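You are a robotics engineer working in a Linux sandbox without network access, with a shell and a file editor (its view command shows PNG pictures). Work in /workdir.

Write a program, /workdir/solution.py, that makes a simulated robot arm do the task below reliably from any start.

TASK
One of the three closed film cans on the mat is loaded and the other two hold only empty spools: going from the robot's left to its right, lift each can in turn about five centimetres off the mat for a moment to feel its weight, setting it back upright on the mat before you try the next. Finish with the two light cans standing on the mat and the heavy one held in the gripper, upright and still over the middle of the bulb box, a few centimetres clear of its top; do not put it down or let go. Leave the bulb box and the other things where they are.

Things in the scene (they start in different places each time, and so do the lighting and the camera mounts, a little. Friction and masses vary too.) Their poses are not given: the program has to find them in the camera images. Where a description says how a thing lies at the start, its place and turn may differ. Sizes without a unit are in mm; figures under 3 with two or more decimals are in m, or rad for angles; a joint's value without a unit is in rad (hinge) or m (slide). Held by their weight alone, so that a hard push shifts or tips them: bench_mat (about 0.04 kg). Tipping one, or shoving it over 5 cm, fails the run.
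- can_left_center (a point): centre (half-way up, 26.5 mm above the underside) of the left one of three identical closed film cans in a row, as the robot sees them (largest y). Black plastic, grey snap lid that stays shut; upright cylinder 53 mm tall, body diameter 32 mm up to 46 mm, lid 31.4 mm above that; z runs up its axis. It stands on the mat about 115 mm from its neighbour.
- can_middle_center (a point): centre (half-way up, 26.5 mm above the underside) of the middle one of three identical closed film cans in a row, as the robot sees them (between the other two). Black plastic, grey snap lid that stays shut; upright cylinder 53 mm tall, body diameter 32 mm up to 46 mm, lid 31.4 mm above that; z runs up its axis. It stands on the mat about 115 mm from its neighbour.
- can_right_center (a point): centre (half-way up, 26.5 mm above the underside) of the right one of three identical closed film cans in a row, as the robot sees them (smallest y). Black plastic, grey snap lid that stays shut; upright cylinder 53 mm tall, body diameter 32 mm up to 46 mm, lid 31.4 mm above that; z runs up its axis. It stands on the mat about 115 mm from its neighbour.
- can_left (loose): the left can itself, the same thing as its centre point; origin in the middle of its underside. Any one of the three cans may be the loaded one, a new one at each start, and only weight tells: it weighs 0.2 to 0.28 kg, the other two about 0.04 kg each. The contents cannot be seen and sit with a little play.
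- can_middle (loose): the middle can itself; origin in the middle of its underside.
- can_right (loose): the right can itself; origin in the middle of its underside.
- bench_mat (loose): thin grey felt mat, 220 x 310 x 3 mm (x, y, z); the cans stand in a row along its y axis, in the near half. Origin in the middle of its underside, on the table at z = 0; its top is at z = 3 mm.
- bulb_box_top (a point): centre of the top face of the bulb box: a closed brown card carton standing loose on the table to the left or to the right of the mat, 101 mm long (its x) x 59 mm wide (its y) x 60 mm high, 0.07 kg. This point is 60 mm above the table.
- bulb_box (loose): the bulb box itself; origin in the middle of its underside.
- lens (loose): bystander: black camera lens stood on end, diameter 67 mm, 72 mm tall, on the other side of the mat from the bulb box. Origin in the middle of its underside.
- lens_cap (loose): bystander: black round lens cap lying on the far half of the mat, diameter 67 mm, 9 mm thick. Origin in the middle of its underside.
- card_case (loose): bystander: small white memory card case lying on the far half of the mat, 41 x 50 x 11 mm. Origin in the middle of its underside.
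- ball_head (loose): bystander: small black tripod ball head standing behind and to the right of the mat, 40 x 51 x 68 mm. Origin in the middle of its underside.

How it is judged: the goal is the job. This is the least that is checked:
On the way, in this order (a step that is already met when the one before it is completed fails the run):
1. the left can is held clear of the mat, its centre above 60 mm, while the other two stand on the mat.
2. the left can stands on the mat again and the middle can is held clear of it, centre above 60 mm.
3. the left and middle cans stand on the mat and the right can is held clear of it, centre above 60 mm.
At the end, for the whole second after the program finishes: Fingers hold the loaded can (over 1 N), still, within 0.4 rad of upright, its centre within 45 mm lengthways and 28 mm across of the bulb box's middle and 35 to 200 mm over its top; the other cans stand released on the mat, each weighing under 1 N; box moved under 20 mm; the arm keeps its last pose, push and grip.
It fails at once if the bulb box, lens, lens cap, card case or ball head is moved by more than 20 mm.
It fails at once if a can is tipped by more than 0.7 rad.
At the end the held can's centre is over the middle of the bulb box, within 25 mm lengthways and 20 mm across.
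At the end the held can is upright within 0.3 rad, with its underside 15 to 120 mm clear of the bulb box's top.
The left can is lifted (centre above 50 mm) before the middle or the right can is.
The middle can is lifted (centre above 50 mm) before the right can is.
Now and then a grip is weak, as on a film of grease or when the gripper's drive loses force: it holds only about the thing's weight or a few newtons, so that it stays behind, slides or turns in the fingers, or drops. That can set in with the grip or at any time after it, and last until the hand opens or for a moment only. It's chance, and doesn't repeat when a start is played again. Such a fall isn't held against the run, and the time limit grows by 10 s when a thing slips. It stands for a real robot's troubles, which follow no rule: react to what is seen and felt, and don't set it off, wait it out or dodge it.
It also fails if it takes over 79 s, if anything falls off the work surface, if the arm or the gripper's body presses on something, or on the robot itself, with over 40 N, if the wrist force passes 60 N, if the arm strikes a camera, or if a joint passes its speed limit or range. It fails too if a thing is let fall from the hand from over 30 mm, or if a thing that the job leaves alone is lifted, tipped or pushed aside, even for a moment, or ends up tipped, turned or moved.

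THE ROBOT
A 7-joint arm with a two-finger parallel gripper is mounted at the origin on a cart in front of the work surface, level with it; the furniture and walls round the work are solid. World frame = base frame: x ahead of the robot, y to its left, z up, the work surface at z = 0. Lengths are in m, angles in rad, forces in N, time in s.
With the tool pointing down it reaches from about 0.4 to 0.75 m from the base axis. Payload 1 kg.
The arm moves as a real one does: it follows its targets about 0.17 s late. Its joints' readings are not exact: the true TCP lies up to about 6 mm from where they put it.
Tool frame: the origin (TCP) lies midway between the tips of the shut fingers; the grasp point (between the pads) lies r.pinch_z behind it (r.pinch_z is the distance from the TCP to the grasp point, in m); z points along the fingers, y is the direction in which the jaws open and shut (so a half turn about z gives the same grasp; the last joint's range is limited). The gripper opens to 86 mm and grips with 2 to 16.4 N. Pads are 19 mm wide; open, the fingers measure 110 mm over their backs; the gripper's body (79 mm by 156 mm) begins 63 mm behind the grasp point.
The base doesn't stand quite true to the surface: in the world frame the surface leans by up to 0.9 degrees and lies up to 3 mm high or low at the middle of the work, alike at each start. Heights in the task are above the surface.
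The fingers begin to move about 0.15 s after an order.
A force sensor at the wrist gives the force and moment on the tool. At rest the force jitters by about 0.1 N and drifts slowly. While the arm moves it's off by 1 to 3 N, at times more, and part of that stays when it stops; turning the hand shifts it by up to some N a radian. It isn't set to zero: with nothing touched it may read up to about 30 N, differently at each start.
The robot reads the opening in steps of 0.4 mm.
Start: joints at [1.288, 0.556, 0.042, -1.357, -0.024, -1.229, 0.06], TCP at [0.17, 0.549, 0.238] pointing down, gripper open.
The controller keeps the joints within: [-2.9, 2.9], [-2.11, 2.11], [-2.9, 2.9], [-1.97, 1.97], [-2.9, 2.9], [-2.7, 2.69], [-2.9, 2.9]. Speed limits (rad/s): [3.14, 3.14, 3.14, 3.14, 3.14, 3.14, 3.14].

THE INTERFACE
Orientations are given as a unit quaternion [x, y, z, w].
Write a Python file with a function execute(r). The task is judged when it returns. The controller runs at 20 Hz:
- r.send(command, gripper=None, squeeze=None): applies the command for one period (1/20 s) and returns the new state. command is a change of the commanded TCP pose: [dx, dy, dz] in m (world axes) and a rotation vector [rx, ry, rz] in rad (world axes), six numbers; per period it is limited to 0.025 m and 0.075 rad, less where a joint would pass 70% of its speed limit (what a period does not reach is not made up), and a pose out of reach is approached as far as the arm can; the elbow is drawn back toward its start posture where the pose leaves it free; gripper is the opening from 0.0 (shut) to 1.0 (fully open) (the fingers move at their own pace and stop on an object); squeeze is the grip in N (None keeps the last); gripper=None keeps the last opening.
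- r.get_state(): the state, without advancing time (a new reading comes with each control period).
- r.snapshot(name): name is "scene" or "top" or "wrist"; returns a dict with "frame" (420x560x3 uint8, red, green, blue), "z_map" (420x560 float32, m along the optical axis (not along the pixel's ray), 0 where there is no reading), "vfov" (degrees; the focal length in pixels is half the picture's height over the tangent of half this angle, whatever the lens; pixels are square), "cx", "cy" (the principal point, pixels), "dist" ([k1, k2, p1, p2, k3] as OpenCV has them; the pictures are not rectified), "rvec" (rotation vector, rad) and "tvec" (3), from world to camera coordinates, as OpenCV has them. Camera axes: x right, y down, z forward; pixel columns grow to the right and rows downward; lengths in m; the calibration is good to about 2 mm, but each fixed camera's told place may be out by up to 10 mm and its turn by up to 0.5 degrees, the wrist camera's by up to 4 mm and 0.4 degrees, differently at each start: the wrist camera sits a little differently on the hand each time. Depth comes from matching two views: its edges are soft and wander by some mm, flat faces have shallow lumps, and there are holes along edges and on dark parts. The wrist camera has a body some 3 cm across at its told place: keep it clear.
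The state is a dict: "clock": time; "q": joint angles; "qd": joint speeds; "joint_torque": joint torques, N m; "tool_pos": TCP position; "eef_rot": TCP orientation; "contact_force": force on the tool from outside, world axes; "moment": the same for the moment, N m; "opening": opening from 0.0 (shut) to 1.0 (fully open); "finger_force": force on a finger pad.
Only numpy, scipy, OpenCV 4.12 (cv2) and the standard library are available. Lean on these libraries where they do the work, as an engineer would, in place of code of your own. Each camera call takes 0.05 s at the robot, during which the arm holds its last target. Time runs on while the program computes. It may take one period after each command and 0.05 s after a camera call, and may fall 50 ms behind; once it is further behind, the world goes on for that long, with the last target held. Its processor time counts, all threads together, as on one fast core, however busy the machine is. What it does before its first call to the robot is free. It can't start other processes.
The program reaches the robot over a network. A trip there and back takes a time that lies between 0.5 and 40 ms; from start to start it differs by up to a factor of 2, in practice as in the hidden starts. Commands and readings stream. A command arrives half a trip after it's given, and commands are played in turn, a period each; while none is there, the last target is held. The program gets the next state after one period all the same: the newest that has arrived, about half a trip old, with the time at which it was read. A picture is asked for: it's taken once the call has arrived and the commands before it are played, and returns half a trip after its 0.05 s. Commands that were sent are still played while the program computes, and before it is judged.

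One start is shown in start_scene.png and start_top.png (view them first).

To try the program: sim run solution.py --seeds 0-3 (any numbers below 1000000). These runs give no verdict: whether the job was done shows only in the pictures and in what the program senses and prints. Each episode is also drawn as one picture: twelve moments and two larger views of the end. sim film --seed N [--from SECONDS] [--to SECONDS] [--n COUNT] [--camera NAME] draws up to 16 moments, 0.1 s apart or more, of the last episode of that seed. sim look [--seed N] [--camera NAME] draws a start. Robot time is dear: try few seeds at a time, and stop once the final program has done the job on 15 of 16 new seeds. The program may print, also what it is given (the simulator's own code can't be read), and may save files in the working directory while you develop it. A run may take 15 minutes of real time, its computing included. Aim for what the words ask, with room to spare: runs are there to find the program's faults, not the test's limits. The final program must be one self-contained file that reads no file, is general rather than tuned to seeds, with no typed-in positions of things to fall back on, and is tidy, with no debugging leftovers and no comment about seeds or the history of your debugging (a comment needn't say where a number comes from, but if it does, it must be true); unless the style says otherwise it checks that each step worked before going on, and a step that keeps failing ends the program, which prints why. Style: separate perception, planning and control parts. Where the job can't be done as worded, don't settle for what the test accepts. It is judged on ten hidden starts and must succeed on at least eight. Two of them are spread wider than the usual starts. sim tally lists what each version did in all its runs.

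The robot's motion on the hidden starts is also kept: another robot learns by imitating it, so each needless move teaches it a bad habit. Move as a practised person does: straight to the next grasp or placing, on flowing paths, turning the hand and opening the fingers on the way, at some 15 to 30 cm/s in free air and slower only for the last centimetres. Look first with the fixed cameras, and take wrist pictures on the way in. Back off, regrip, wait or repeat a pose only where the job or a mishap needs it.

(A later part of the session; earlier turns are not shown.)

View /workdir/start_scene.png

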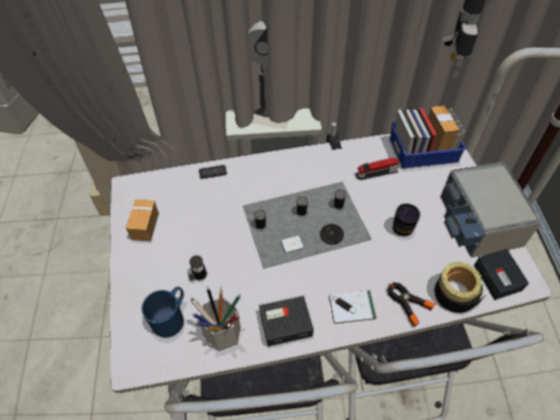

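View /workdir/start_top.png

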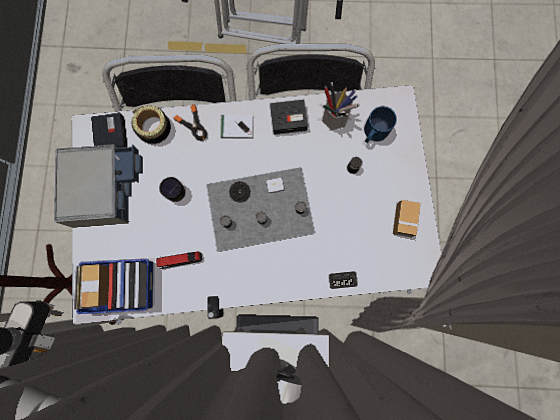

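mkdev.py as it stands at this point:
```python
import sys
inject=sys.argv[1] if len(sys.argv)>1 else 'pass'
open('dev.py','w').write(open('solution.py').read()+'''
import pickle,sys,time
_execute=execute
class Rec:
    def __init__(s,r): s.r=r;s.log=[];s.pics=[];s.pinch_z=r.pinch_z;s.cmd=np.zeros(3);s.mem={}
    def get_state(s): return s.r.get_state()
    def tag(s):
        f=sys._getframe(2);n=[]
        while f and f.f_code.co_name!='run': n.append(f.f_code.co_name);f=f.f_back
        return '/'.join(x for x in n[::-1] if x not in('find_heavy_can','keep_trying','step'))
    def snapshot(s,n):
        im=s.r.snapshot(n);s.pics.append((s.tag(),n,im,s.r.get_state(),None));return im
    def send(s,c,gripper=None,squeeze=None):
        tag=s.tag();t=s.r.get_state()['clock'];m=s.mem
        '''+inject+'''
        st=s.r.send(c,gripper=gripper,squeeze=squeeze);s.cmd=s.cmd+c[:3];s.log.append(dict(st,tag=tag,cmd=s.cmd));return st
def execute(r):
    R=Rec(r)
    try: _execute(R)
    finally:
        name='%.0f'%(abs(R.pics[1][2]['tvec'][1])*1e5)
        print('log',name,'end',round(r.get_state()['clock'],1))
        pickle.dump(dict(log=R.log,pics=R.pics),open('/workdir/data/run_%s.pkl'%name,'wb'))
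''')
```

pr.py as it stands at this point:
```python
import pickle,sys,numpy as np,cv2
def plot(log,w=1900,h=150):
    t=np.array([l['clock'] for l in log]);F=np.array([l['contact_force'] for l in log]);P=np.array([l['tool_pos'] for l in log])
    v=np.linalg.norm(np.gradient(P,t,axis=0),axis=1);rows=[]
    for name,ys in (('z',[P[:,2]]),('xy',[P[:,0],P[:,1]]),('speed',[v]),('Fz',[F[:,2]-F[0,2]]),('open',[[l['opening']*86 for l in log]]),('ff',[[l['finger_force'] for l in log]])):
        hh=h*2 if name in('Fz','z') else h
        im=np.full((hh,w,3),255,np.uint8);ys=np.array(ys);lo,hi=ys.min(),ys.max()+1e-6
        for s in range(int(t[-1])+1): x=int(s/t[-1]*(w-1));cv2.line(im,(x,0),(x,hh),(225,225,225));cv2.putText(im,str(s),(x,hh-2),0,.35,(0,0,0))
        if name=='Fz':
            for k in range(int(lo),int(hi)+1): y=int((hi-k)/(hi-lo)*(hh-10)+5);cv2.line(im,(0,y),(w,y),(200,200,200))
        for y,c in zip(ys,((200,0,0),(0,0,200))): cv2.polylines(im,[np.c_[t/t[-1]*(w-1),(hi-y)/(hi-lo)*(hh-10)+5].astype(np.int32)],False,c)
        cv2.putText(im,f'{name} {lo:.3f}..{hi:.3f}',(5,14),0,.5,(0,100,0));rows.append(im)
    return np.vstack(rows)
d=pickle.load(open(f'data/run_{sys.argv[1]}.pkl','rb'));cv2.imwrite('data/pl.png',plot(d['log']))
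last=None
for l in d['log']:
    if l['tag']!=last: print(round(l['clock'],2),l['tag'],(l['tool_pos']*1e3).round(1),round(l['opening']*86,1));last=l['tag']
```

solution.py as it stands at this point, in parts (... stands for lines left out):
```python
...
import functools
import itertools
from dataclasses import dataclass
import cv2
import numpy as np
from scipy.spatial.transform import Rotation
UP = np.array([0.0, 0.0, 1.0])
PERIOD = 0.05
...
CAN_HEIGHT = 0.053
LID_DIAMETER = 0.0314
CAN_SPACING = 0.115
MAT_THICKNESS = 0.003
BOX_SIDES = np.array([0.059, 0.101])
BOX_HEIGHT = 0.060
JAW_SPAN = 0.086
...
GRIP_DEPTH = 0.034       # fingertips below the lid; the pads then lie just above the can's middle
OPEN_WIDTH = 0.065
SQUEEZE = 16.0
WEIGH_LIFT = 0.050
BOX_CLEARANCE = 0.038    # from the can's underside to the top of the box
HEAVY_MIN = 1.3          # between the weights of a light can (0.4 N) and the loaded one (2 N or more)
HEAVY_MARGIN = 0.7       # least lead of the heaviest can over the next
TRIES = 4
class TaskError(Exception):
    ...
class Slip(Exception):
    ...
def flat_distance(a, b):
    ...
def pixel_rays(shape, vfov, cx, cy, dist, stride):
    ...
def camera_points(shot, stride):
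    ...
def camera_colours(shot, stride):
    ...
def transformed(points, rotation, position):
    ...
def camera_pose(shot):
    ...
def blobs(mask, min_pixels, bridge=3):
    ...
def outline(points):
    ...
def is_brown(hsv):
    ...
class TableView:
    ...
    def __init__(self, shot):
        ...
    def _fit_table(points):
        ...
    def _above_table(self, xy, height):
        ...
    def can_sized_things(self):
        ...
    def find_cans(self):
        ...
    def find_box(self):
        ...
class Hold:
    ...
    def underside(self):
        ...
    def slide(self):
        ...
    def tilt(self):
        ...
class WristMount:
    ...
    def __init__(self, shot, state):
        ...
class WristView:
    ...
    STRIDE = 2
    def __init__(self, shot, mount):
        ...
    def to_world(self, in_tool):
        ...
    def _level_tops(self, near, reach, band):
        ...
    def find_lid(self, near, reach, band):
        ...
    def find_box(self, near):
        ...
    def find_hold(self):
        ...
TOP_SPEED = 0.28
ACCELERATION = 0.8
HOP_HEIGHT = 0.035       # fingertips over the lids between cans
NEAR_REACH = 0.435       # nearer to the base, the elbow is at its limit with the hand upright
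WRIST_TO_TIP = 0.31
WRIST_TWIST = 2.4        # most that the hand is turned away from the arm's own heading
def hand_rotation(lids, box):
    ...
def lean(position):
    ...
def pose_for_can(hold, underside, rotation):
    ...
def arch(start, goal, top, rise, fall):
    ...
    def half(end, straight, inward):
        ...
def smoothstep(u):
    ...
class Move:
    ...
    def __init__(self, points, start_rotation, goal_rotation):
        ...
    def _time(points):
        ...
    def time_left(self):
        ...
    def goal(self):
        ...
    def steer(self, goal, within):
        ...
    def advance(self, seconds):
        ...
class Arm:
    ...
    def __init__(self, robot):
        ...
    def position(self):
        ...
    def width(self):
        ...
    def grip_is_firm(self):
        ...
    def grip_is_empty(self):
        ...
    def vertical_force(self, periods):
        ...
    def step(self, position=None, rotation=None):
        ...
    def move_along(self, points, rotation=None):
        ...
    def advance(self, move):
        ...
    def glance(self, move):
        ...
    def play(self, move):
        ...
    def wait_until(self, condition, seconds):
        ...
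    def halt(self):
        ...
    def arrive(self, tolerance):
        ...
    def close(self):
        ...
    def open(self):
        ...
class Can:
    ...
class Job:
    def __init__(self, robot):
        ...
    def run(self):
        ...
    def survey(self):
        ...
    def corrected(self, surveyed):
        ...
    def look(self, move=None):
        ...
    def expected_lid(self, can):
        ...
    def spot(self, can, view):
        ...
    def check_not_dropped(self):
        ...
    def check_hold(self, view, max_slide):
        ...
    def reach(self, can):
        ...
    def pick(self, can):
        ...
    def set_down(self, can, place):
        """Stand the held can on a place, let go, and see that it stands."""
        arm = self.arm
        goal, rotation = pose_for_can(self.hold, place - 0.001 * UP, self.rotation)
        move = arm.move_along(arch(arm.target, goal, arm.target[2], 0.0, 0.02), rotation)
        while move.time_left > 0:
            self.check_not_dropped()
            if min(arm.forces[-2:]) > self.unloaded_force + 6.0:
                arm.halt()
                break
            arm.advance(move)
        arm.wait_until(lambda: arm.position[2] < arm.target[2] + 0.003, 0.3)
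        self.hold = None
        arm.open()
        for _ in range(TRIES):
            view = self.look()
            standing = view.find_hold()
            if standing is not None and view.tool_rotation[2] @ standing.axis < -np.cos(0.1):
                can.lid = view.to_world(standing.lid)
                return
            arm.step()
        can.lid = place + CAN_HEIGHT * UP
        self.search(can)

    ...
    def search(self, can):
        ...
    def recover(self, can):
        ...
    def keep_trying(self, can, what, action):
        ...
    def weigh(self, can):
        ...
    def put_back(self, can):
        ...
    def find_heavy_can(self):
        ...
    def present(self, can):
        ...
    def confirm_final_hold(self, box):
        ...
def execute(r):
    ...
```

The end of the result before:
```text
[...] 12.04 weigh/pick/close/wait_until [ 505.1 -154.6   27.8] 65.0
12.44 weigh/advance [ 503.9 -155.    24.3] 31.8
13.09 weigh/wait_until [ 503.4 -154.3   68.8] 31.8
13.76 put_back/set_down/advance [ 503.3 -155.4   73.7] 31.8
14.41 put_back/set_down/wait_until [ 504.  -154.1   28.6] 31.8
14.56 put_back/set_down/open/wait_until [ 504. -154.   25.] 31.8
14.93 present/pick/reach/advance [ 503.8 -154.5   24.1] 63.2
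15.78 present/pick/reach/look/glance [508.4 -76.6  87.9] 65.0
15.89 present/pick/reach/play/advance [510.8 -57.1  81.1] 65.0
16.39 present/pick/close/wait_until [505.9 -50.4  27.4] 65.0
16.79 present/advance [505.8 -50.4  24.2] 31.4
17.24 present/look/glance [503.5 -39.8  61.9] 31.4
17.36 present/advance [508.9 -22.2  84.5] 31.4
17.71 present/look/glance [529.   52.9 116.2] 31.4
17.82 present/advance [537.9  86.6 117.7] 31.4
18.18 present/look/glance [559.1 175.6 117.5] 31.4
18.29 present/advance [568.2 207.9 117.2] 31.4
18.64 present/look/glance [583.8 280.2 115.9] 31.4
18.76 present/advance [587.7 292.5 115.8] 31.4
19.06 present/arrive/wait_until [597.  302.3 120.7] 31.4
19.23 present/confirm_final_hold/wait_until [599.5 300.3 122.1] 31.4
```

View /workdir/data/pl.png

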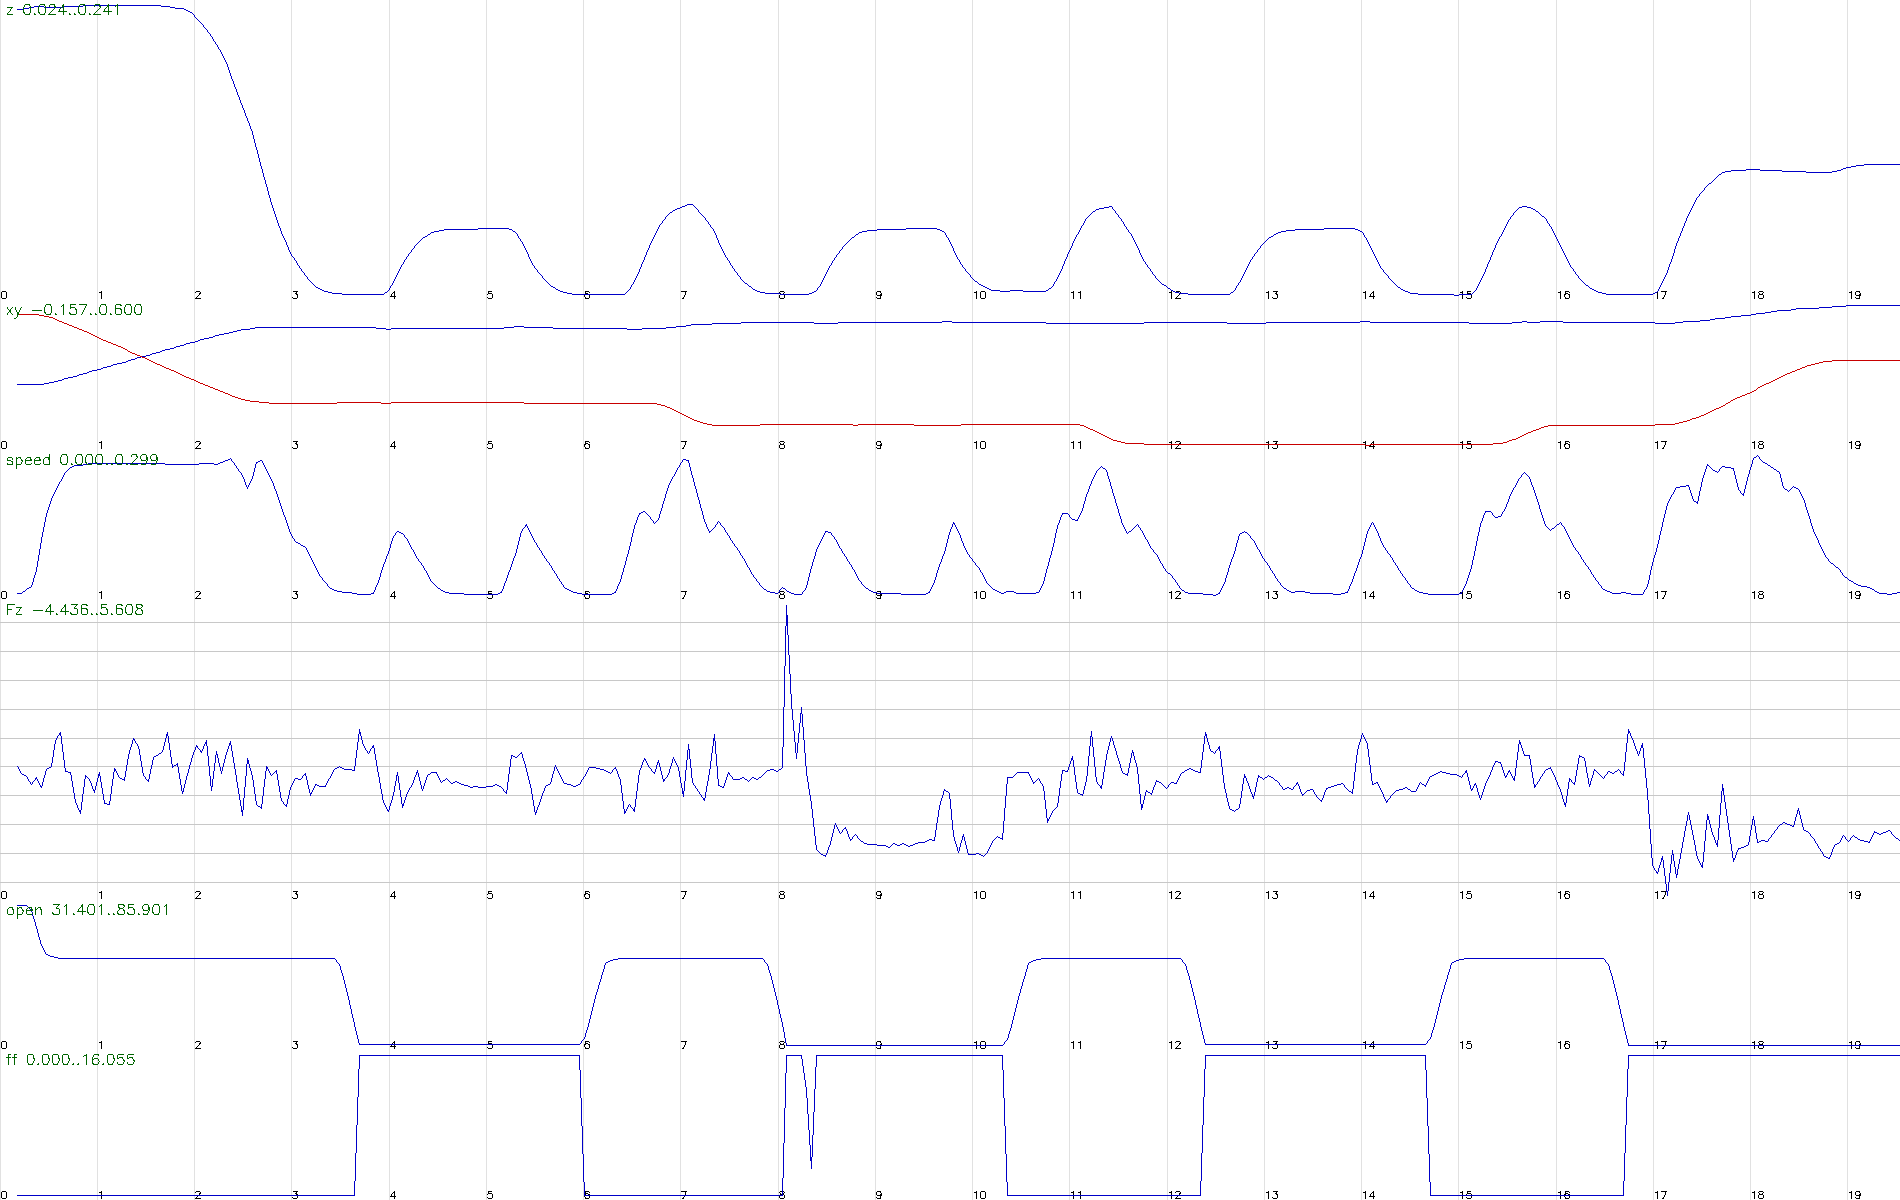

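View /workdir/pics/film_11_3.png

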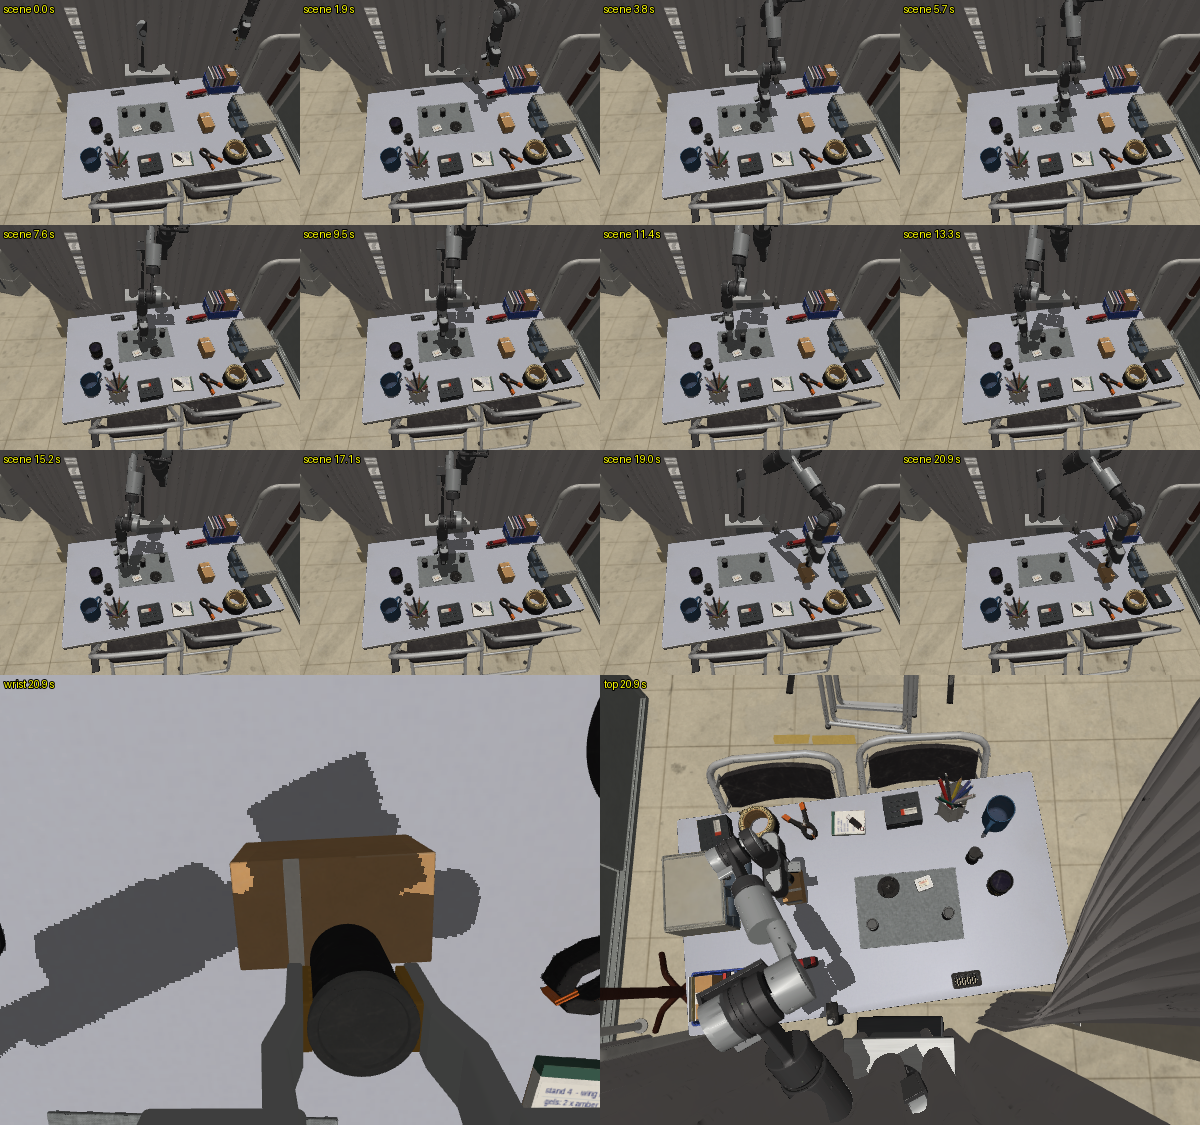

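```bash
cd /workdir; sed -i 's/place - 0.001 \* UP/place - 0.002 * UP/' solution.py; python3 mkdev.py; sim run dev.py --seeds 11-14; sim run dev.py --seeds 6-7
```

```text
seed 11: ran (21.24 s)
  peaks (forces smoothed over 0.04 s; joint_speed as a share of its limit): {'wrist_N': 10.55, 'joint_speed': 0.68}
  printed:
    The left can weighs 0.73 N.
    The middle can weighs 0.39 N.
    The right can weighs 2.45 N.
    Stopped: the arm cannot reach [0.758 0.397 0.114].
    log 55427 end 19.9
seed 12: ran (20.71 s)
  peaks (forces smoothed over 0.04 s; joint_speed as a share of its limit): {'wrist_N': 4.51, 'joint_speed': 0.24}
  printed:
    The left can weighs 2.82 N.
    The middle can weighs 0.33 N.
    The right can weighs 0.43 N.
    The can is 2 mm from its goal and tilted by 0.03 rad.
    Holding the left can over the bulb box.
    log 54948 end 19.4
seed 13: ran (21.1 s)
  peaks (forces smoothed over 0.04 s; joint_speed as a share of its limit): {'wrist_N': 6.44, 'joint_speed': 0.21}
  printed:
    The left can weighs 0.87 N.
    The middle can weighs 2.56 N.
    The right can weighs 0.61 N.
    The can is 3 mm from its goal and tilted by 0.02 rad.
    Holding the middle can over the bulb box.
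    log 54101 end 19.8
seed 14: ran (21.78 s)
  peaks (forces smoothed over 0.04 s; joint_speed as a share of its limit): {'wrist_N': 3.71, 'joint_speed': 0.33}
  printed:
    The left can weighs 2.21 N.
    The middle can weighs 0.26 N.
    The right can weighs 0.62 N.
    The can is 5 mm from its goal and tilted by 0.02 rad.
    Holding the left can over the bulb box.
    log 56061 end 20.5
seed 11 drawn, picture: /workdir/pics/film_15_11.png
seed 12 drawn, picture: /workdir/pics/film_15_12.png
seed 13 drawn, picture: /workdir/pics/film_15_13.png
seed 14 drawn, picture: /workdir/pics/film_15_14.png
4 run
seed 6: ran (21.64 s)
  peaks (forces smoothed over 0.04 s; joint_speed as a share of its limit): {'wrist_N': 5.61, 'joint_speed': 0.22}
  printed:
    The left can weighs 2.24 N.
    The middle can weighs 0.55 N.
    The right can weighs 0.72 N.
    The can is 2 mm from its goal and tilted by 0.01 rad.
    Holding the left can over the bulb box.
    log 53707 end 20.3
seed 7: ran (17.94 s)
  peaks (forces smoothed over 0.04 s; joint_speed as a share of its limit): {'wrist_N': 7.61, 'joint_speed': 0.2}
  printed:
    The left can weighs 0.62 N.
    The middle can weighs 0.82 N.
    The right can weighs 2.40 N.
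    The can is 3 mm from its goal and tilted by 0.01 rad.
    Holding the right can over the bulb box.
    log 54056 end 16.6
seed 6 drawn, picture: /workdir/pics/film_17_6.png
seed 7 drawn, picture: /workdir/pics/film_17_7.png
2 run
```

View /workdir/pics/film_15_11.png

```bash
cd /workdir; python3 pr.py 55427; python3 - <<'E'
import pickle,numpy as np,solution as S
np.set_printoptions(precision=3,suppress=True,linewidth=200)
d=pickle.load(open('data/run_55427.pkl','rb'))
v=S.TableView(d['pics'][1][2]);print(v.find_cans(),v.find_box())
p0=d['log'][0]['tool_pos']
for l in d['log']:
    if l['clock']>13: print(round(l['clock'],2),l['tag'][-22:],l['cmd']+p0,l['tool_pos'],l['q'],l['contact_force']-d['log'][0]['contact_force'])
E
```

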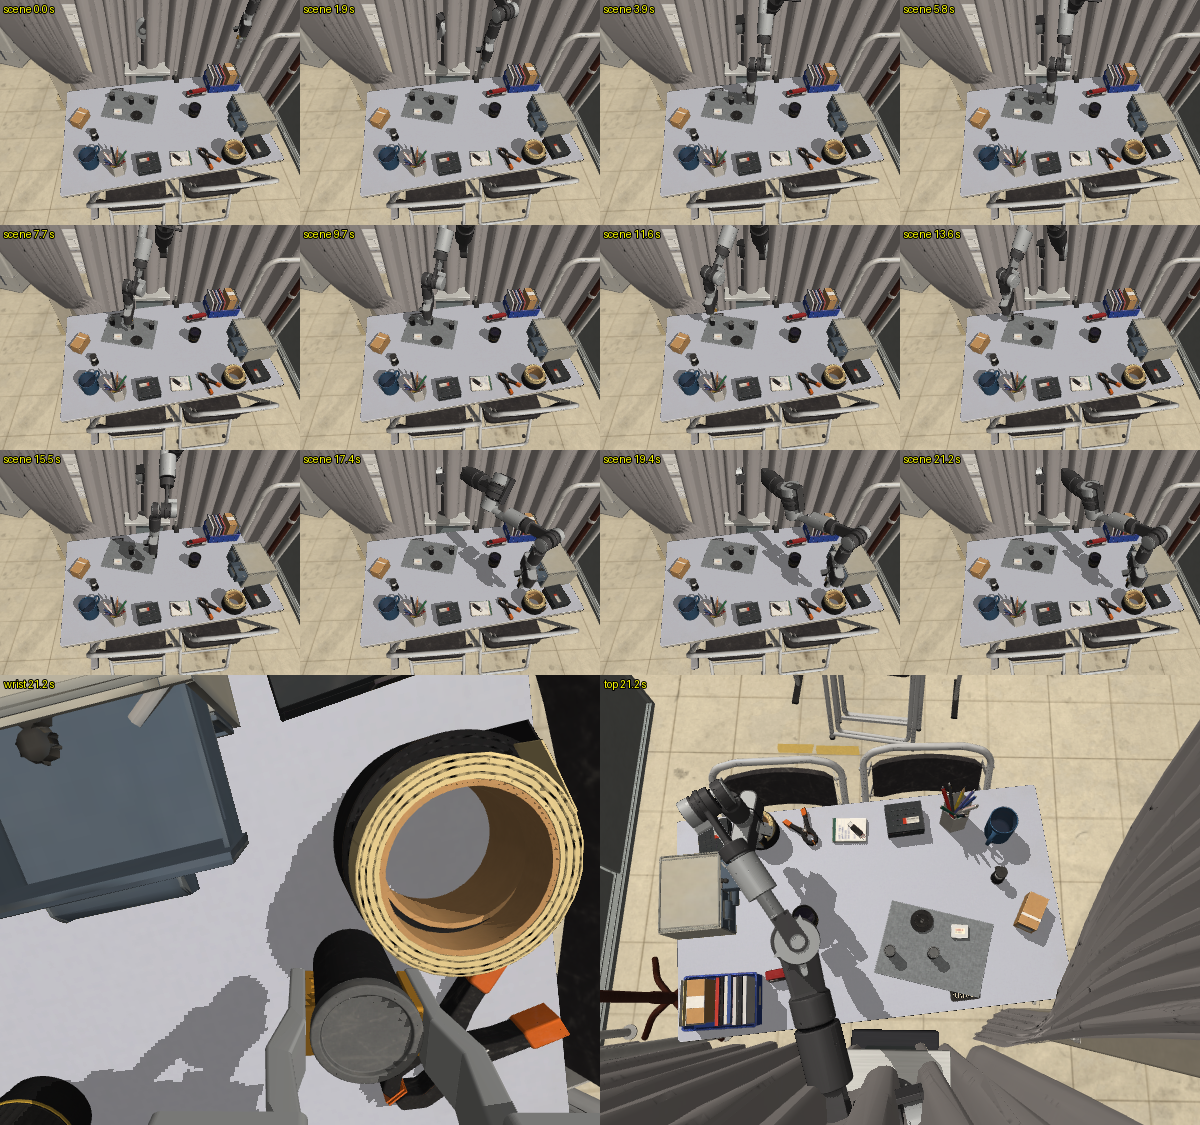

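```text
0.17 weigh/pick/reach/advance [168.6 549.8 238.3] 85.9
2.42 weigh/pick/reach/look/glance [392.1  65.1 186.6] 65.0
2.54 weigh/pick/reach/play/advance [401.4  43.9 162.2] 65.0
3.34 weigh/pick/arrive/wait_until [426.2   9.   25. ] 65.0
3.39 weigh/pick/close/wait_until [425.7   9.   23. ] 65.0
3.79 weigh/advance [424.2   9.2  19.4] 32.1
4.44 weigh/wait_until [423.2   9.4  64.2] 32.1
5.11 put_back/set_down/advance [423.6   9.2  68.8] 32.1
5.76 put_back/set_down/wait_until [423.    9.3  22.3] 32.1
5.91 put_back/set_down/open/wait_until [422.8   9.2  19.3] 32.1
6.28 weigh/pick/reach/advance [422.7   9.4  17.2] 63.2
7.17 weigh/pick/reach/look/glance [421.9 -77.3  83.3] 65.0
7.29 weigh/pick/reach/play/advance [ 425.5 -100.4   76.4] 65.0
7.79 weigh/pick/close/wait_until [ 419.8 -114.9   24. ] 65.0
8.19 weigh/advance [ 419.4 -115.1   19.8] 31.4
8.84 weigh/wait_until [ 418.8 -114.7   64.6] 31.4
9.51 put_back/set_down/advance [ 419.1 -115.1   69.2] 31.4
10.16 put_back/set_down/wait_until [ 419.3 -115.3   23. ] 31.4
10.31 put_back/set_down/open/wait_until [ 419.4 -115.4   19.7] 31.4
10.68 weigh/pick/reach/advance [ 419.1 -115.1   18. ] 63.2
11.57 weigh/pick/reach/look/glance [ 391.7 -200.4   85.9] 65.0
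11.69 weigh/pick/reach/play/advance [ 384.9 -221.6   77. ] 65.0
12.19 weigh/pick/arrive/wait_until [ 383.5 -232.6   24.1] 65.0
12.24 weigh/pick/close/wait_until [ 383.3 -232.6   22.2] 65.0
12.64 weigh/advance [ 382.8 -232.5   19.3] 31.4
13.29 weigh/wait_until [ 382.6 -232.    64.2] 31.4
13.96 present/advance [ 382.8 -232.4   68.9] 31.4
14.41 present/look/glance [ 388.6 -224.6  103.1] 31.4
14.53 present/advance [ 400.5 -205.2  111.4] 31.4
14.88 present/look/glance [ 445.7 -131.9  119.4] 31.4
14.99 present/advance [ 462.8 -104.   119.8] 31.4
15.34 present/look/glance [509.7 -25.3 119.9] 31.4
15.46 present/advance [527.8   3.8 119.8] 31.4
15.81 present/look/glance [574.3  83.3 119.6] 31.4
15.93 present/advance [592.7 111.9 119.4] 31.4
16.27 present/look/glance [638.8 191.9 119. ] 31.4
16.39 present/advance [657.7 220.9 118.6] 31.4
16.74 present/look/glance [704.5 302.4 119.5] 31.4
16.86 present/advance [713.2 325.  114. ] 31.4
17.21 present/look/glance [718.7 341.6 106.4] 31.4
17.32 present/advance [722.1 342.3 104.9] 31.4
17.43 present/arrive/wait_until [724.  341.7 104.3] 31.4
18.02 present/arrive/play/advance [724.1 345.2 101.8] 31.4
18.77 present/arrive/wait_until [722.8 372.4 105.2] 31.4
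19.38 present/arrive/play/advance [721.8 377.  105.1] 31.4
[array([0.409, 0.012, 0.056]), array([ 0.408, -0.106,  0.056]), array([ 0.371, -0.228,  0.056])] [0.748 0.405 0.059]
13.04 weigh/advance [ 0.382 -0.232  0.061] [ 0.381 -0.231  0.042] [-0.32   0.692 -0.252 -1.888  0.291 -0.601 -2.172] [ 0.552 -1.472 -1.733]
13.09 weigh/advance [ 0.382 -0.232  0.064] [ 0.382 -0.232  0.049] [-0.316  0.681 -0.258 -1.884  0.287 -0.614 -2.169] [-0.031 -0.983 -1.417]
13.14 weigh/advance [ 0.382 -0.232  0.067] [ 0.382 -0.232  0.054] [-0.312  0.672 -0.262 -1.881  0.284 -0.625 -2.165] [-0.307 -0.581 -1.892]
13.19 weigh/advance [ 0.382 -0.232  0.068] [ 0.382 -0.232  0.058] [-0.309  0.665 -0.265 -1.878  0.281 -0.635 -2.163] [ 0.348 -0.73  -1.972]
13.24 weigh/advance [ 0.382 -0.232  0.069] [ 0.382 -0.232  0.061] [-0.307  0.659 -0.268 -1.875  0.279 -0.643 -2.161] [-0.803 -0.021 -1.511]
13.29 weigh/wait_until [ 0.382 -0.232  0.069] [ 0.383 -0.232  0.064] [-0.305  0.654 -0.271 -1.873  0.277 -0.649 -2.159] [-0.293 -0.491 -1.804]
13.34 weigh/wait_until [ 0.382 -0.232  0.069] [ 0.383 -0.232  0.066] [-0.303  0.651 -0.273 -1.872  0.275 -0.653 -2.158] [ 0.109 -0.038 -2.297]
13.39 weigh/wait_until [ 0.382 -0.232  0.069] [ 0.383 -0.232  0.067] [-0.303  0.649 -0.274 -1.871  0.274 -0.656 -2.157] [ 0.123 -0.134 -2.255]
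13.44 weigh/wait_until [ 0.382 -0.232  0.069] [ 0.383 -0.232  0.068] [-0.302  0.648 -0.274 -1.87   0.274 -0.658 -2.156] [ 0.205 -0.219 -2.618]
13.49 weigh/wait_until [ 0.382 -0.232  0.069] [ 0.383 -0.232  0.068] [-0.302  0.648 -0.275 -1.87   0.273 -0.659 -2.156] [ 0.136 -0.288 -2.38 ]
13.54 weigh/wait_until [ 0.382 -0.232  0.069] [ 0.382 -0.232  0.068] [-0.302  0.648 -0.275 -1.87   0.273 -0.659 -2.156] [ 0.117 -0.075 -2.435]
13.59 weigh/wait_until [ 0.382 -0.232  0.069] [ 0.383 -0.232  0.068] [-0.302  0.647 -0.275 -1.87   0.273 -0.66  -2.155] [-0.15  -0.192 -2.355]
13.64 weigh/wait_until [ 0.382 -0.232  0.069] [ 0.383 -0.232  0.069] [-0.302  0.647 -0.275 -1.869  0.273 -0.66  -2.155] [ 0.023 -0.216 -2.621]
13.69 weigh/wait_until [ 0.382 -0.232  0.069] [ 0.383 -0.232  0.069] [-0.301  0.647 -0.275 -1.869  0.273 -0.66  -2.155] [-0.04  -0.331 -2.502]
13.74 weigh/wait_until [ 0.382 -0.232  0.069] [ 0.383 -0.232  0.069] [-0.301  0.647 -0.275 -1.869  0.273 -0.66  -2.155] [ 0.11  -0.493 -2.55 ]
13.79 weigh/wait_until [ 0.382 -0.232  0.069] [ 0.383 -0.232  0.069] [-0.301  0.647 -0.275 -1.869  0.273 -0.66  -2.155] [-0.096 -0.038 -2.501]
13.84 weigh/wait_until [ 0.382 -0.232  0.069] [ 0.383 -0.232  0.069] [-0.301  0.647 -0.275 -1.869  0.273 -0.66  -2.155] [-0.054 -0.15  -2.603]
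13.96 present/advance [ 0.382 -0.232  0.07 ] [ 0.383 -0.232  0.069] [-0.301  0.647 -0.275 -1.869  0.273 -0.66  -2.155] [ 0.183 -0.082 -2.758]
14.01 present/advance [ 0.382 -0.232  0.073] [ 0.383 -0.232  0.069] [-0.301  0.647 -0.276 -1.869  0.272 -0.661 -2.155] [ 0.175 -0.103 -2.623]
14.06 present/advance [ 0.382 -0.232  0.078] [ 0.383 -0.232  0.069] [-0.301  0.646 -0.276 -1.869  0.272 -0.663 -2.155] [-0.189 -0.018 -2.734]
14.11 present/advance [ 0.382 -0.232  0.085] [ 0.382 -0.232  0.071] [-0.3    0.644 -0.277 -1.868  0.271 -0.667 -2.153] [-0.261  0.082 -3.005]
14.16 present/advance [ 0.382 -0.231  0.093] [ 0.382 -0.232  0.073] [-0.299  0.639 -0.279 -1.866  0.269 -0.674 -2.151] [-0.389 -0.449 -3.533]
14.21 present/advance [ 0.384 -0.228  0.1  ] [ 0.382 -0.232  0.078] [-0.296  0.632 -0.283 -1.862  0.265 -0.685 -2.148] [-0.364 -0.593 -3.379]
14.26 present/advance [ 0.387 -0.223  0.106] [ 0.382 -0.232  0.084] [-0.291  0.621 -0.288 -1.858  0.261 -0.699 -2.142] [ 0.22  -0.529 -3.027]
14.31 present/advance [ 0.391 -0.216  0.11 ] [ 0.384 -0.231  0.091] [-0.284  0.61  -0.293 -1.852  0.256 -0.714 -2.134] [ 0.033 -0.674 -2.814]
14.36 present/advance [ 0.397 -0.207  0.113] [ 0.386 -0.229  0.097] [-0.273  0.6   -0.298 -1.846  0.252 -0.728 -2.123] [-1.025 -0.591 -2.779]
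14.41 present/look/glance [ 0.407 -0.19   0.114] [ 0.389 -0.225  0.103] [-0.258  0.591 -0.303 -1.841  0.248 -0.741 -2.107] [-0.779 -1.012 -1.82 ]
14.53 present/advance [ 0.418 -0.172  0.114] [ 0.401 -0.205  0.111] [-0.205  0.579 -0.308 -1.83   0.245 -0.764 -2.058] [ 0.474 -0.907 -1.699]
14.57 present/advance [ 0.425 -0.16   0.114] [ 0.406 -0.196  0.113] [-0.183  0.577 -0.308 -1.826  0.245 -0.769 -2.036] [ 0.831 -0.261 -1.322]
14.62 present/advance [ 0.432 -0.148  0.114] [ 0.41  -0.189  0.114] [-0.16   0.578 -0.31  -1.822  0.242 -0.773 -2.01 ] [ 0.081 -1.155 -2.312]
14.68 present/advance [ 0.439 -0.136  0.114] [ 0.416 -0.178  0.115] [-0.134  0.578 -0.312 -1.818  0.242 -0.778 -1.982] [-1.915 -1.205 -1.928]
14.72 present/advance [ 0.447 -0.124  0.114] [ 0.424 -0.166  0.117] [-0.104  0.578 -0.311 -1.811  0.243 -0.782 -1.953] [-0.649  1.6   -2.945]
14.78 present/advance [ 0.454 -0.111  0.114] [ 0.432 -0.154  0.118] [-0.075  0.578 -0.31  -1.803  0.243 -0.786 -1.923] [ 0.514  0.835 -2.099]
14.82 present/advance [ 0.461 -0.099  0.114] [ 0.439 -0.143  0.119] [-0.048  0.582 -0.311 -1.794  0.242 -0.79  -1.893] [ 0.485  1.079 -2.098]
14.88 present/look/glance [ 0.472 -0.081  0.114] [ 0.446 -0.132  0.119] [-0.021  0.586 -0.311 -1.784  0.241 -0.795 -1.863] [-0.81   0.686 -2.13 ]
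14.99 present/advance [ 0.482 -0.063  0.114] [ 0.463 -0.104  0.12 ] [ 0.041  0.6   -0.308 -1.757  0.239 -0.808 -1.794] [ 1.08   0.283 -2.309]
15.04 present/advance [ 0.49  -0.051  0.114] [ 0.469 -0.093  0.12 ] [ 0.061  0.605 -0.306 -1.746  0.239 -0.813 -1.768] [ 0.293  0.467 -2.453]
15.09 present/advance [ 0.497 -0.039  0.114] [ 0.474 -0.085  0.12 ] [ 0.08   0.611 -0.305 -1.735  0.235 -0.821 -1.741] [-1.073 -0.683 -2.251]
15.14 present/advance [ 0.504 -0.027  0.114] [ 0.48  -0.075  0.12 ] [ 0.101  0.618 -0.302 -1.72   0.232 -0.827 -1.712] [-0.504 -1.805 -1.232]
15.19 present/advance [ 0.511 -0.015  0.114] [ 0.488 -0.062  0.12 ] [ 0.122  0.625 -0.297 -1.704  0.23  -0.835 -1.683] [-1.485  0.193 -2.519]
15.24 present/advance [ 0.518 -0.003  0.114] [ 0.496 -0.049  0.12 ] [ 0.143  0.633 -0.291 -1.686  0.227 -0.843 -1.654] [-0.419  0.958 -3.454]
15.29 present/advance [0.526 0.009 0.114] [ 0.503 -0.037  0.12 ] [ 0.162  0.641 -0.285 -1.668  0.223 -0.852 -1.624] [-0.255 -0.163 -2.521]
15.34 present/look/glance [0.536 0.027 0.114] [ 0.51  -0.025  0.12 ] [ 0.18   0.65  -0.279 -1.65   0.218 -0.861 -1.595] [-0.166  0.973 -2.836]
15.46 present/advance [0.547 0.045 0.114] [0.528 0.004 0.12 ] [ 0.22   0.672 -0.262 -1.599  0.208 -0.884 -1.529] [ 0.64  -0.729 -3.094]
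15.51 present/advance [0.554 0.057 0.114] [0.533 0.015 0.12 ] [ 0.235  0.681 -0.256 -1.581  0.205 -0.894 -1.506] [-0.314  0.69  -3.467]
15.56 present/advance [0.562 0.069 0.114] [0.538 0.024 0.12 ] [ 0.247  0.69  -0.251 -1.561  0.199 -0.907 -1.481] [-1.413 -0.986 -2.711]
15.61 present/advance [0.569 0.081 0.114] [0.545 0.034 0.12 ] [ 0.259  0.701 -0.245 -1.537  0.193 -0.918 -1.455] [ 0.528 -0.533 -1.598]
15.66 present/advance [0.576 0.093 0.114] [0.553 0.046 0.12 ] [ 0.272  0.712 -0.237 -1.512  0.187 -0.93  -1.429] [ 1.294  0.021 -1.218]
15.71 present/advance [0.583 0.105 0.114] [0.56  0.059 0.12 ] [ 0.286  0.724 -0.228 -1.485  0.182 -0.944 -1.402] [-0.23  -0.105 -1.375]
15.76 present/advance [0.59  0.117 0.114] [0.567 0.072 0.12 ] [ 0.298  0.737 -0.219 -1.457  0.176 -0.958 -1.377] [-0.912 -1.208 -1.572]
15.81 present/look/glance [0.601 0.135 0.114] [0.574 0.083 0.12 ] [ 0.309  0.75  -0.21  -1.428  0.168 -0.972 -1.351] [ 0.053 -0.278 -1.738]
15.93 present/advance [0.612 0.153 0.114] [0.593 0.112 0.119] [ 0.333  0.784 -0.188 -1.353  0.152 -1.007 -1.294] [ 2.277 -0.315 -2.382]
15.97 present/advance [0.619 0.165 0.114] [0.597 0.123 0.119] [ 0.342  0.795 -0.18  -1.327  0.147 -1.023 -1.273] [ 0.453  1.    -3.384]
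16.02 present/advance [0.626 0.177 0.114] [0.602 0.132 0.119] [ 0.349  0.809 -0.172 -1.297  0.139 -1.043 -1.251] [-0.095 -0.367 -1.666]
16.07 present/advance [0.633 0.189 0.114] [0.611 0.142 0.119] [ 0.355  0.825 -0.163 -1.262  0.13  -1.058 -1.229] [ 0.612 -0.187 -1.847]
16.12 present/advance [0.641 0.201 0.114] [0.618 0.154 0.12 ] [ 0.363  0.841 -0.153 -1.224  0.121 -1.078 -1.206] [ 1.291 -0.925 -2.729]
16.18 present/advance [0.648 0.213 0.114] [0.625 0.167 0.119] [ 0.37   0.858 -0.141 -1.185  0.113 -1.099 -1.184] [ 0.514 -0.028 -1.1  ]
16.23 present/advance [0.655 0.225 0.114] [0.632 0.18  0.119] [ 0.377  0.877 -0.128 -1.144  0.103 -1.12  -1.161] [ 0.779 -0.995 -2.828]
16.27 present/look/glance [0.666 0.243 0.114] [0.639 0.192 0.119] [ 0.384  0.896 -0.115 -1.101  0.093 -1.143 -1.139] [ 0.697 -0.986 -2.608]
16.39 present/advance [0.677 0.261 0.114] [0.658 0.221 0.119] [ 0.397  0.946 -0.083 -0.988  0.066 -1.199 -1.09 ] [ 3.776  2.155 -1.798]
16.44 present/advance [0.684 0.273 0.114] [0.661 0.231 0.118] [ 0.402  0.965 -0.072 -0.949  0.057 -1.226 -1.073] [-1.791  0.871 -2.735]
16.49 present/advance [0.691 0.285 0.114] [0.667 0.241 0.118] [ 0.406  0.986 -0.059 -0.899  0.044 -1.257 -1.054] [-2.383 -1.833 -2.408]
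16.54 present/advance [0.698 0.297 0.114] [0.676 0.252 0.119] [ 0.409  1.011 -0.043 -0.841  0.029 -1.285 -1.035] [ 0.801 -1.762 -2.25 ]
16.59 present/advance [0.705 0.309 0.114] [0.683 0.263 0.119] [ 0.413  1.039 -0.025 -0.776  0.013 -1.322 -1.017] [ 0.208 -1.413 -2.254]
16.64 present/advance [0.712 0.321 0.114] [0.69  0.276 0.119] [ 0.418  1.071 -0.005 -0.704 -0.005 -1.363 -0.999] [-0.689  0.18  -2.25 ]
16.69 present/advance [0.72  0.333 0.114] [0.698 0.29  0.119] [ 0.424  1.107  0.019 -0.622 -0.026 -1.409 -0.982] [-0.697 -0.248 -1.775]
16.74 present/look/glance [0.73  0.35  0.114] [0.705 0.302 0.119] [ 0.43   1.147  0.045 -0.531 -0.05  -1.461 -0.969] [-1.152  0.625 -1.561]
16.86 present/advance [0.738 0.363 0.114] [0.713 0.325 0.114] [ 0.438  1.224  0.141 -0.362 -0.14  -1.558 -0.946] [ 1.111  1.892 -1.616]
16.91 present/advance [0.742 0.37  0.114] [0.713 0.329 0.111] [ 0.438  1.24   0.186 -0.326 -0.183 -1.587 -0.94 ] [-0.213  0.818 -3.066]
16.96 present/advance [0.745 0.376 0.114] [0.714 0.331 0.111] [ 0.434  1.249  0.246 -0.301 -0.245 -1.609 -0.933] [ 0.186 -0.583 -2.791]
17.01 present/advance [0.748 0.381 0.114] [0.716 0.333 0.111] [ 0.428  1.253  0.324 -0.28  -0.321 -1.63  -0.928] [ 0.488 -0.603 -2.211]
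17.06 present/advance [0.751 0.385 0.114] [0.717 0.336 0.111] [ 0.42   1.256  0.414 -0.265 -0.407 -1.649 -0.921] [ 0.161 -1.024 -2.001]
17.11 present/advance [0.753 0.389 0.114] [0.717 0.339 0.11 ] [ 0.41   1.258  0.512 -0.258 -0.499 -1.667 -0.915] [-0.293  0.244 -2.325]
17.16 present/advance [0.755 0.392 0.114] [0.718 0.341 0.108] [ 0.397  1.26   0.614 -0.255 -0.596 -1.685 -0.908] [ 0.003 -0.87  -2.369]
17.21 present/look/glance [0.757 0.395 0.114] [0.719 0.342 0.106] [ 0.383  1.261  0.72  -0.254 -0.696 -1.701 -0.901] [-0.344 -0.662 -2.915]
17.32 present/advance [0.758 0.397 0.114] [0.722 0.342 0.105] [ 0.343  1.264  0.948 -0.268 -0.907 -1.732 -0.881] [-0.454 -0.239 -2.149]
17.38 present/advance [0.758 0.397 0.114] [0.723 0.341 0.104] [ 0.329  1.266  1.019 -0.276 -0.975 -1.742 -0.874] [-0.148 -0.911 -2.522]
17.43 sent/arrive/wait_until [0.758 0.397 0.114] [0.724 0.342 0.104] [ 0.316  1.268  1.088 -0.286 -1.039 -1.751 -0.867] [ 0.176 -0.594 -1.894]
17.48 sent/arrive/wait_until [0.758 0.397 0.114] [0.724 0.343 0.104] [ 0.304  1.269  1.144 -0.299 -1.088 -1.758 -0.86 ] [ 0.397 -0.362 -2.304]
17.52 sent/arrive/wait_until [0.758 0.397 0.114] [0.724 0.344 0.103] [ 0.295  1.271  1.184 -0.312 -1.122 -1.762 -0.853] [ 0.507 -0.004 -2.872]
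17.57 sent/arrive/wait_until [0.758 0.397 0.114] [0.724 0.344 0.104] [ 0.287  1.271  1.209 -0.322 -1.144 -1.764 -0.847] [ 0.321  0.1   -2.696]
17.62 sent/arrive/wait_until [0.758 0.397 0.114] [0.725 0.344 0.104] [ 0.282  1.27   1.225 -0.329 -1.159 -1.766 -0.843] [ 0.716 -0.291 -2.317]
17.68 sent/arrive/wait_until [0.758 0.397 0.114] [0.725 0.344 0.104] [ 0.278  1.27   1.236 -0.334 -1.169 -1.767 -0.84 ] [ 0.74  -0.637 -2.23 ]
17.73 sent/arrive/wait_until [0.758 0.397 0.114] [0.725 0.344 0.104] [ 0.275  1.27   1.244 -0.339 -1.174 -1.767 -0.839] [ 0.519 -0.699 -2.496]
17.77 sent/arrive/wait_until [0.758 0.397 0.114] [0.725 0.345 0.104] [ 0.273  1.271  1.25  -0.343 -1.177 -1.767 -0.838] [ 0.199 -0.221 -2.118]
17.82 sent/arrive/wait_until [0.758 0.397 0.114] [0.724 0.345 0.103] [ 0.272  1.271  1.254 -0.346 -1.179 -1.767 -0.837] [ 0.364 -0.138 -2.118]
17.88 sent/arrive/wait_until [0.758 0.397 0.114] [0.724 0.346 0.103] [ 0.271  1.272  1.256 -0.348 -1.18  -1.767 -0.836] [-0.014 -0.355 -2.127]
17.93 sent/arrive/wait_until [0.758 0.397 0.114] [0.724 0.346 0.102] [ 0.27   1.273  1.258 -0.349 -1.181 -1.767 -0.836] [-0.186  0.017 -1.989]
17.98 sent/arrive/wait_until [0.758 0.397 0.114] [0.724 0.346 0.102] [ 0.269  1.273  1.259 -0.35  -1.181 -1.767 -0.836] [ 0.022 -0.276 -2.302]
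18.02 nt/arrive/play/advance [0.759 0.399 0.114] [0.724 0.345 0.102] [ 0.268  1.273  1.261 -0.351 -1.182 -1.767 -0.836] [ 0.188 -0.485 -2.564]
18.07 nt/arrive/play/advance [0.76  0.401 0.115] [0.724 0.344 0.102] [ 0.266  1.274  1.274 -0.35  -1.197 -1.771 -0.836] [ 0.03  -0.717 -2.491]
18.12 nt/arrive/play/advance [0.763 0.405 0.115] [0.725 0.344 0.103] [ 0.263  1.279  1.314 -0.347 -1.24  -1.782 -0.838] [-0.162 -1.284 -2.199]
18.18 nt/arrive/play/advance [0.767 0.41  0.117] [0.725 0.347 0.103] [ 0.258  1.287  1.379 -0.345 -1.303 -1.794 -0.841] [ 0.034 -0.477 -1.993]
18.23 nt/arrive/play/advance [0.772 0.418 0.118] [0.725 0.349 0.102] [ 0.252  1.299  1.462 -0.345 -1.383 -1.81  -0.845] [ 0.135 -0.165 -3.131]
18.27 nt/arrive/play/advance [0.776 0.424 0.12 ] [0.725 0.351 0.101] [ 0.246  1.312  1.55  -0.343 -1.47  -1.826 -0.85 ] [ 0.02  -0.044 -2.401]
18.32 nt/arrive/play/advance [0.78  0.43  0.121] [0.725 0.353 0.101] [ 0.242  1.325  1.628 -0.341 -1.547 -1.838 -0.853] [ 0.295 -0.488 -2.497]
18.38 nt/arrive/play/advance [0.783 0.434 0.122] [0.725 0.356 0.101] [ 0.24   1.334  1.686 -0.339 -1.603 -1.846 -0.855] [ 0.185 -0.68  -2.321]
18.43 nt/arrive/play/advance [0.785 0.438 0.123] [0.724 0.359 0.101] [ 0.241  1.339  1.724 -0.338 -1.641 -1.851 -0.855] [-0.036 -0.774 -2.883]
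18.48 nt/arrive/play/advance [0.787 0.441 0.124] [0.724 0.362 0.102] [ 0.243  1.341  1.748 -0.338 -1.664 -1.852 -0.855] [-0.273  0.388 -2.623]
18.52 nt/arrive/play/advance [0.789 0.444 0.124] [0.724 0.364 0.103] [ 0.244  1.343  1.763 -0.338 -1.679 -1.853 -0.855] [-0.07  -0.272 -2.442]
18.57 nt/arrive/play/advance [0.791 0.446 0.125] [0.725 0.365 0.104] [ 0.245  1.343  1.771 -0.338 -1.689 -1.853 -0.854] [-0.098 -0.359 -2.207]
18.62 nt/arrive/play/advance [0.792 0.448 0.125] [0.724 0.366 0.104] [ 0.246  1.343  1.776 -0.337 -1.695 -1.853 -0.852] [-0.114 -0.635 -2.357]
18.68 nt/arrive/play/advance [0.792 0.449 0.126] [0.724 0.367 0.105] [ 0.248  1.343  1.78  -0.336 -1.698 -1.853 -0.85 ] [ 0.14  -0.565 -2.656]
18.73 nt/arrive/play/advance [0.793 0.449 0.126] [0.723 0.37  0.105] [ 0.251  1.343  1.782 -0.336 -1.7   -1.851 -0.848] [ 0.036 -0.484 -2.254]
18.77 sent/arrive/wait_until [0.793 0.449 0.126] [0.723 0.372 0.105] [ 0.254  1.343  1.784 -0.336 -1.701 -1.849 -0.847] [ 0.266  0.098 -1.653]
18.82 sent/arrive/wait_until [0.793 0.449 0.126] [0.722 0.375 0.105] [ 0.256  1.343  1.785 -0.337 -1.701 -1.849 -0.846] [-0.06   0.187 -1.954]
18.88 sent/arrive/wait_until [0.793 0.449 0.126] [0.722 0.376 0.105] [ 0.257  1.343  1.785 -0.337 -1.701 -1.848 -0.846] [ 0.156  0.005 -2.039]
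18.93 sent/arrive/wait_until [0.793 0.449 0.126] [0.722 0.376 0.105] [ 0.258  1.343  1.785 -0.336 -1.701 -1.847 -0.845] [-0.056 -0.078 -2.106]
18.98 sent/arrive/wait_until [0.793 0.449 0.126] [0.722 0.376 0.105] [ 0.258  1.343  1.785 -0.336 -1.702 -1.847 -0.845] [-0.165 -0.214 -2.067]
19.02 sent/arrive/wait_until [0.793 0.449 0.126] [0.722 0.376 0.105] [ 0.257  1.343  1.785 -0.336 -1.702 -1.847 -0.845] [-0.126 -0.217 -2.372]
19.07 sent/arrive/wait_until [0.793 0.449 0.126] [0.722 0.376 0.105] [ 0.257  1.343  1.785 -0.336 -1.702 -1.846 -0.844] [-0.008 -0.403 -2.215]
19.12 sent/arrive/wait_until [0.793 0.449 0.126] [0.722 0.376 0.105] [ 0.257  1.343  1.785 -0.336 -1.702 -1.846 -0.844] [-0.242 -0.515 -2.108]
19.18 sent/arrive/wait_until [0.793 0.449 0.126] [0.722 0.376 0.105] [ 0.258  1.343  1.785 -0.336 -1.701 -1.846 -0.844] [ 0.122 -0.188 -2.033]
19.23 sent/arrive/wait_until [0.793 0.449 0.126] [0.722 0.376 0.105] [ 0.258  1.343  1.785 -0.336 -1.701 -1.846 -0.844] [ 0.198 -0.18  -2.334]
19.27 sent/arrive/wait_until [0.793 0.449 0.126] [0.722 0.377 0.105] [ 0.258  1.343  1.785 -0.336 -1.7   -1.846 -0.844] [ 0.182 -0.231 -2.309]
19.32 sent/arrive/wait_until [0.793 0.449 0.126] [0.722 0.377 0.105] [ 0.258  1.343  1.785 -0.336 -1.7   -1.845 -0.844] [ 0.237 -0.237 -2.21 ]
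19.38 nt/arrive/play/advance [0.794 0.45  0.126] [0.722 0.377 0.105] [ 0.258  1.343  1.785 -0.336 -1.699 -1.845 -0.844] [ 0.021 -0.268 -2.368]
19.43 nt/arrive/play/advance [0.796 0.451 0.126] [0.722 0.377 0.105] [ 0.258  1.343  1.785 -0.336 -1.699 -1.845 -0.844] [ 0.163 -0.01  -2.443]
19.48 nt/arrive/play/advance [0.8   0.453 0.127] [0.722 0.377 0.105] [ 0.258  1.343  1.785 -0.336 -1.699 -1.845 -0.844] [ 0.045 -0.216 -2.437]
19.52 nt/arrive/play/advance [0.806 0.456 0.129] [0.722 0.378 0.105] [ 0.258  1.343  1.785 -0.336 -1.699 -1.844 -0.844] [-0.052 -0.27  -2.154]
19.57 nt/arrive/play/advance [0.811 0.459 0.13 ] [0.722 0.378 0.105] [ 0.259  1.343  1.785 -0.336 -1.699 -1.843 -0.844] [-0.261 -0.219 -2.381]
19.62 nt/arrive/play/advance [0.816 0.462 0.131] [0.723 0.378 0.105] [ 0.259  1.343  1.785 -0.336 -1.699 -1.84  -0.844] [ 0.089 -0.57  -2.332]
19.68 nt/arrive/play/advance [0.819 0.464 0.132] [0.723 0.379 0.105] [ 0.259  1.343  1.785 -0.336 -1.699 -1.838 -0.844] [ 0.124 -0.314 -2.147]
19.73 nt/arrive/play/advance [0.823 0.466 0.133] [0.724 0.379 0.105] [ 0.259  1.343  1.785 -0.336 -1.7   -1.835 -0.844] [ 0.166 -0.705 -2.42 ]
19.77 nt/arrive/play/advance [0.825 0.467 0.133] [0.725 0.38  0.105] [ 0.259  1.343  1.785 -0.336 -1.701 -1.832 -0.844] [ 0.304 -0.597 -2.596]
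19.82 nt/arrive/play/advance [0.827 0.468 0.134] [0.726 0.38  0.105] [ 0.259  1.343  1.785 -0.336 -1.702 -1.83  -0.844] [ 0.161 -0.842 -2.587]
19.88 nt/arrive/play/advance [0.828 0.469 0.134] [0.726 0.38  0.105] [ 0.259  1.343  1.785 -0.336 -1.703 -1.827 -0.844] [-0.19  -0.695 -2.596]
19.93 nt/arrive/play/advance [0.829 0.469 0.134] [0.727 0.38  0.105] [ 0.259  1.343  1.785 -0.336 -1.703 -1.826 -0.844] [ 0.055 -0.795 -2.167]
```

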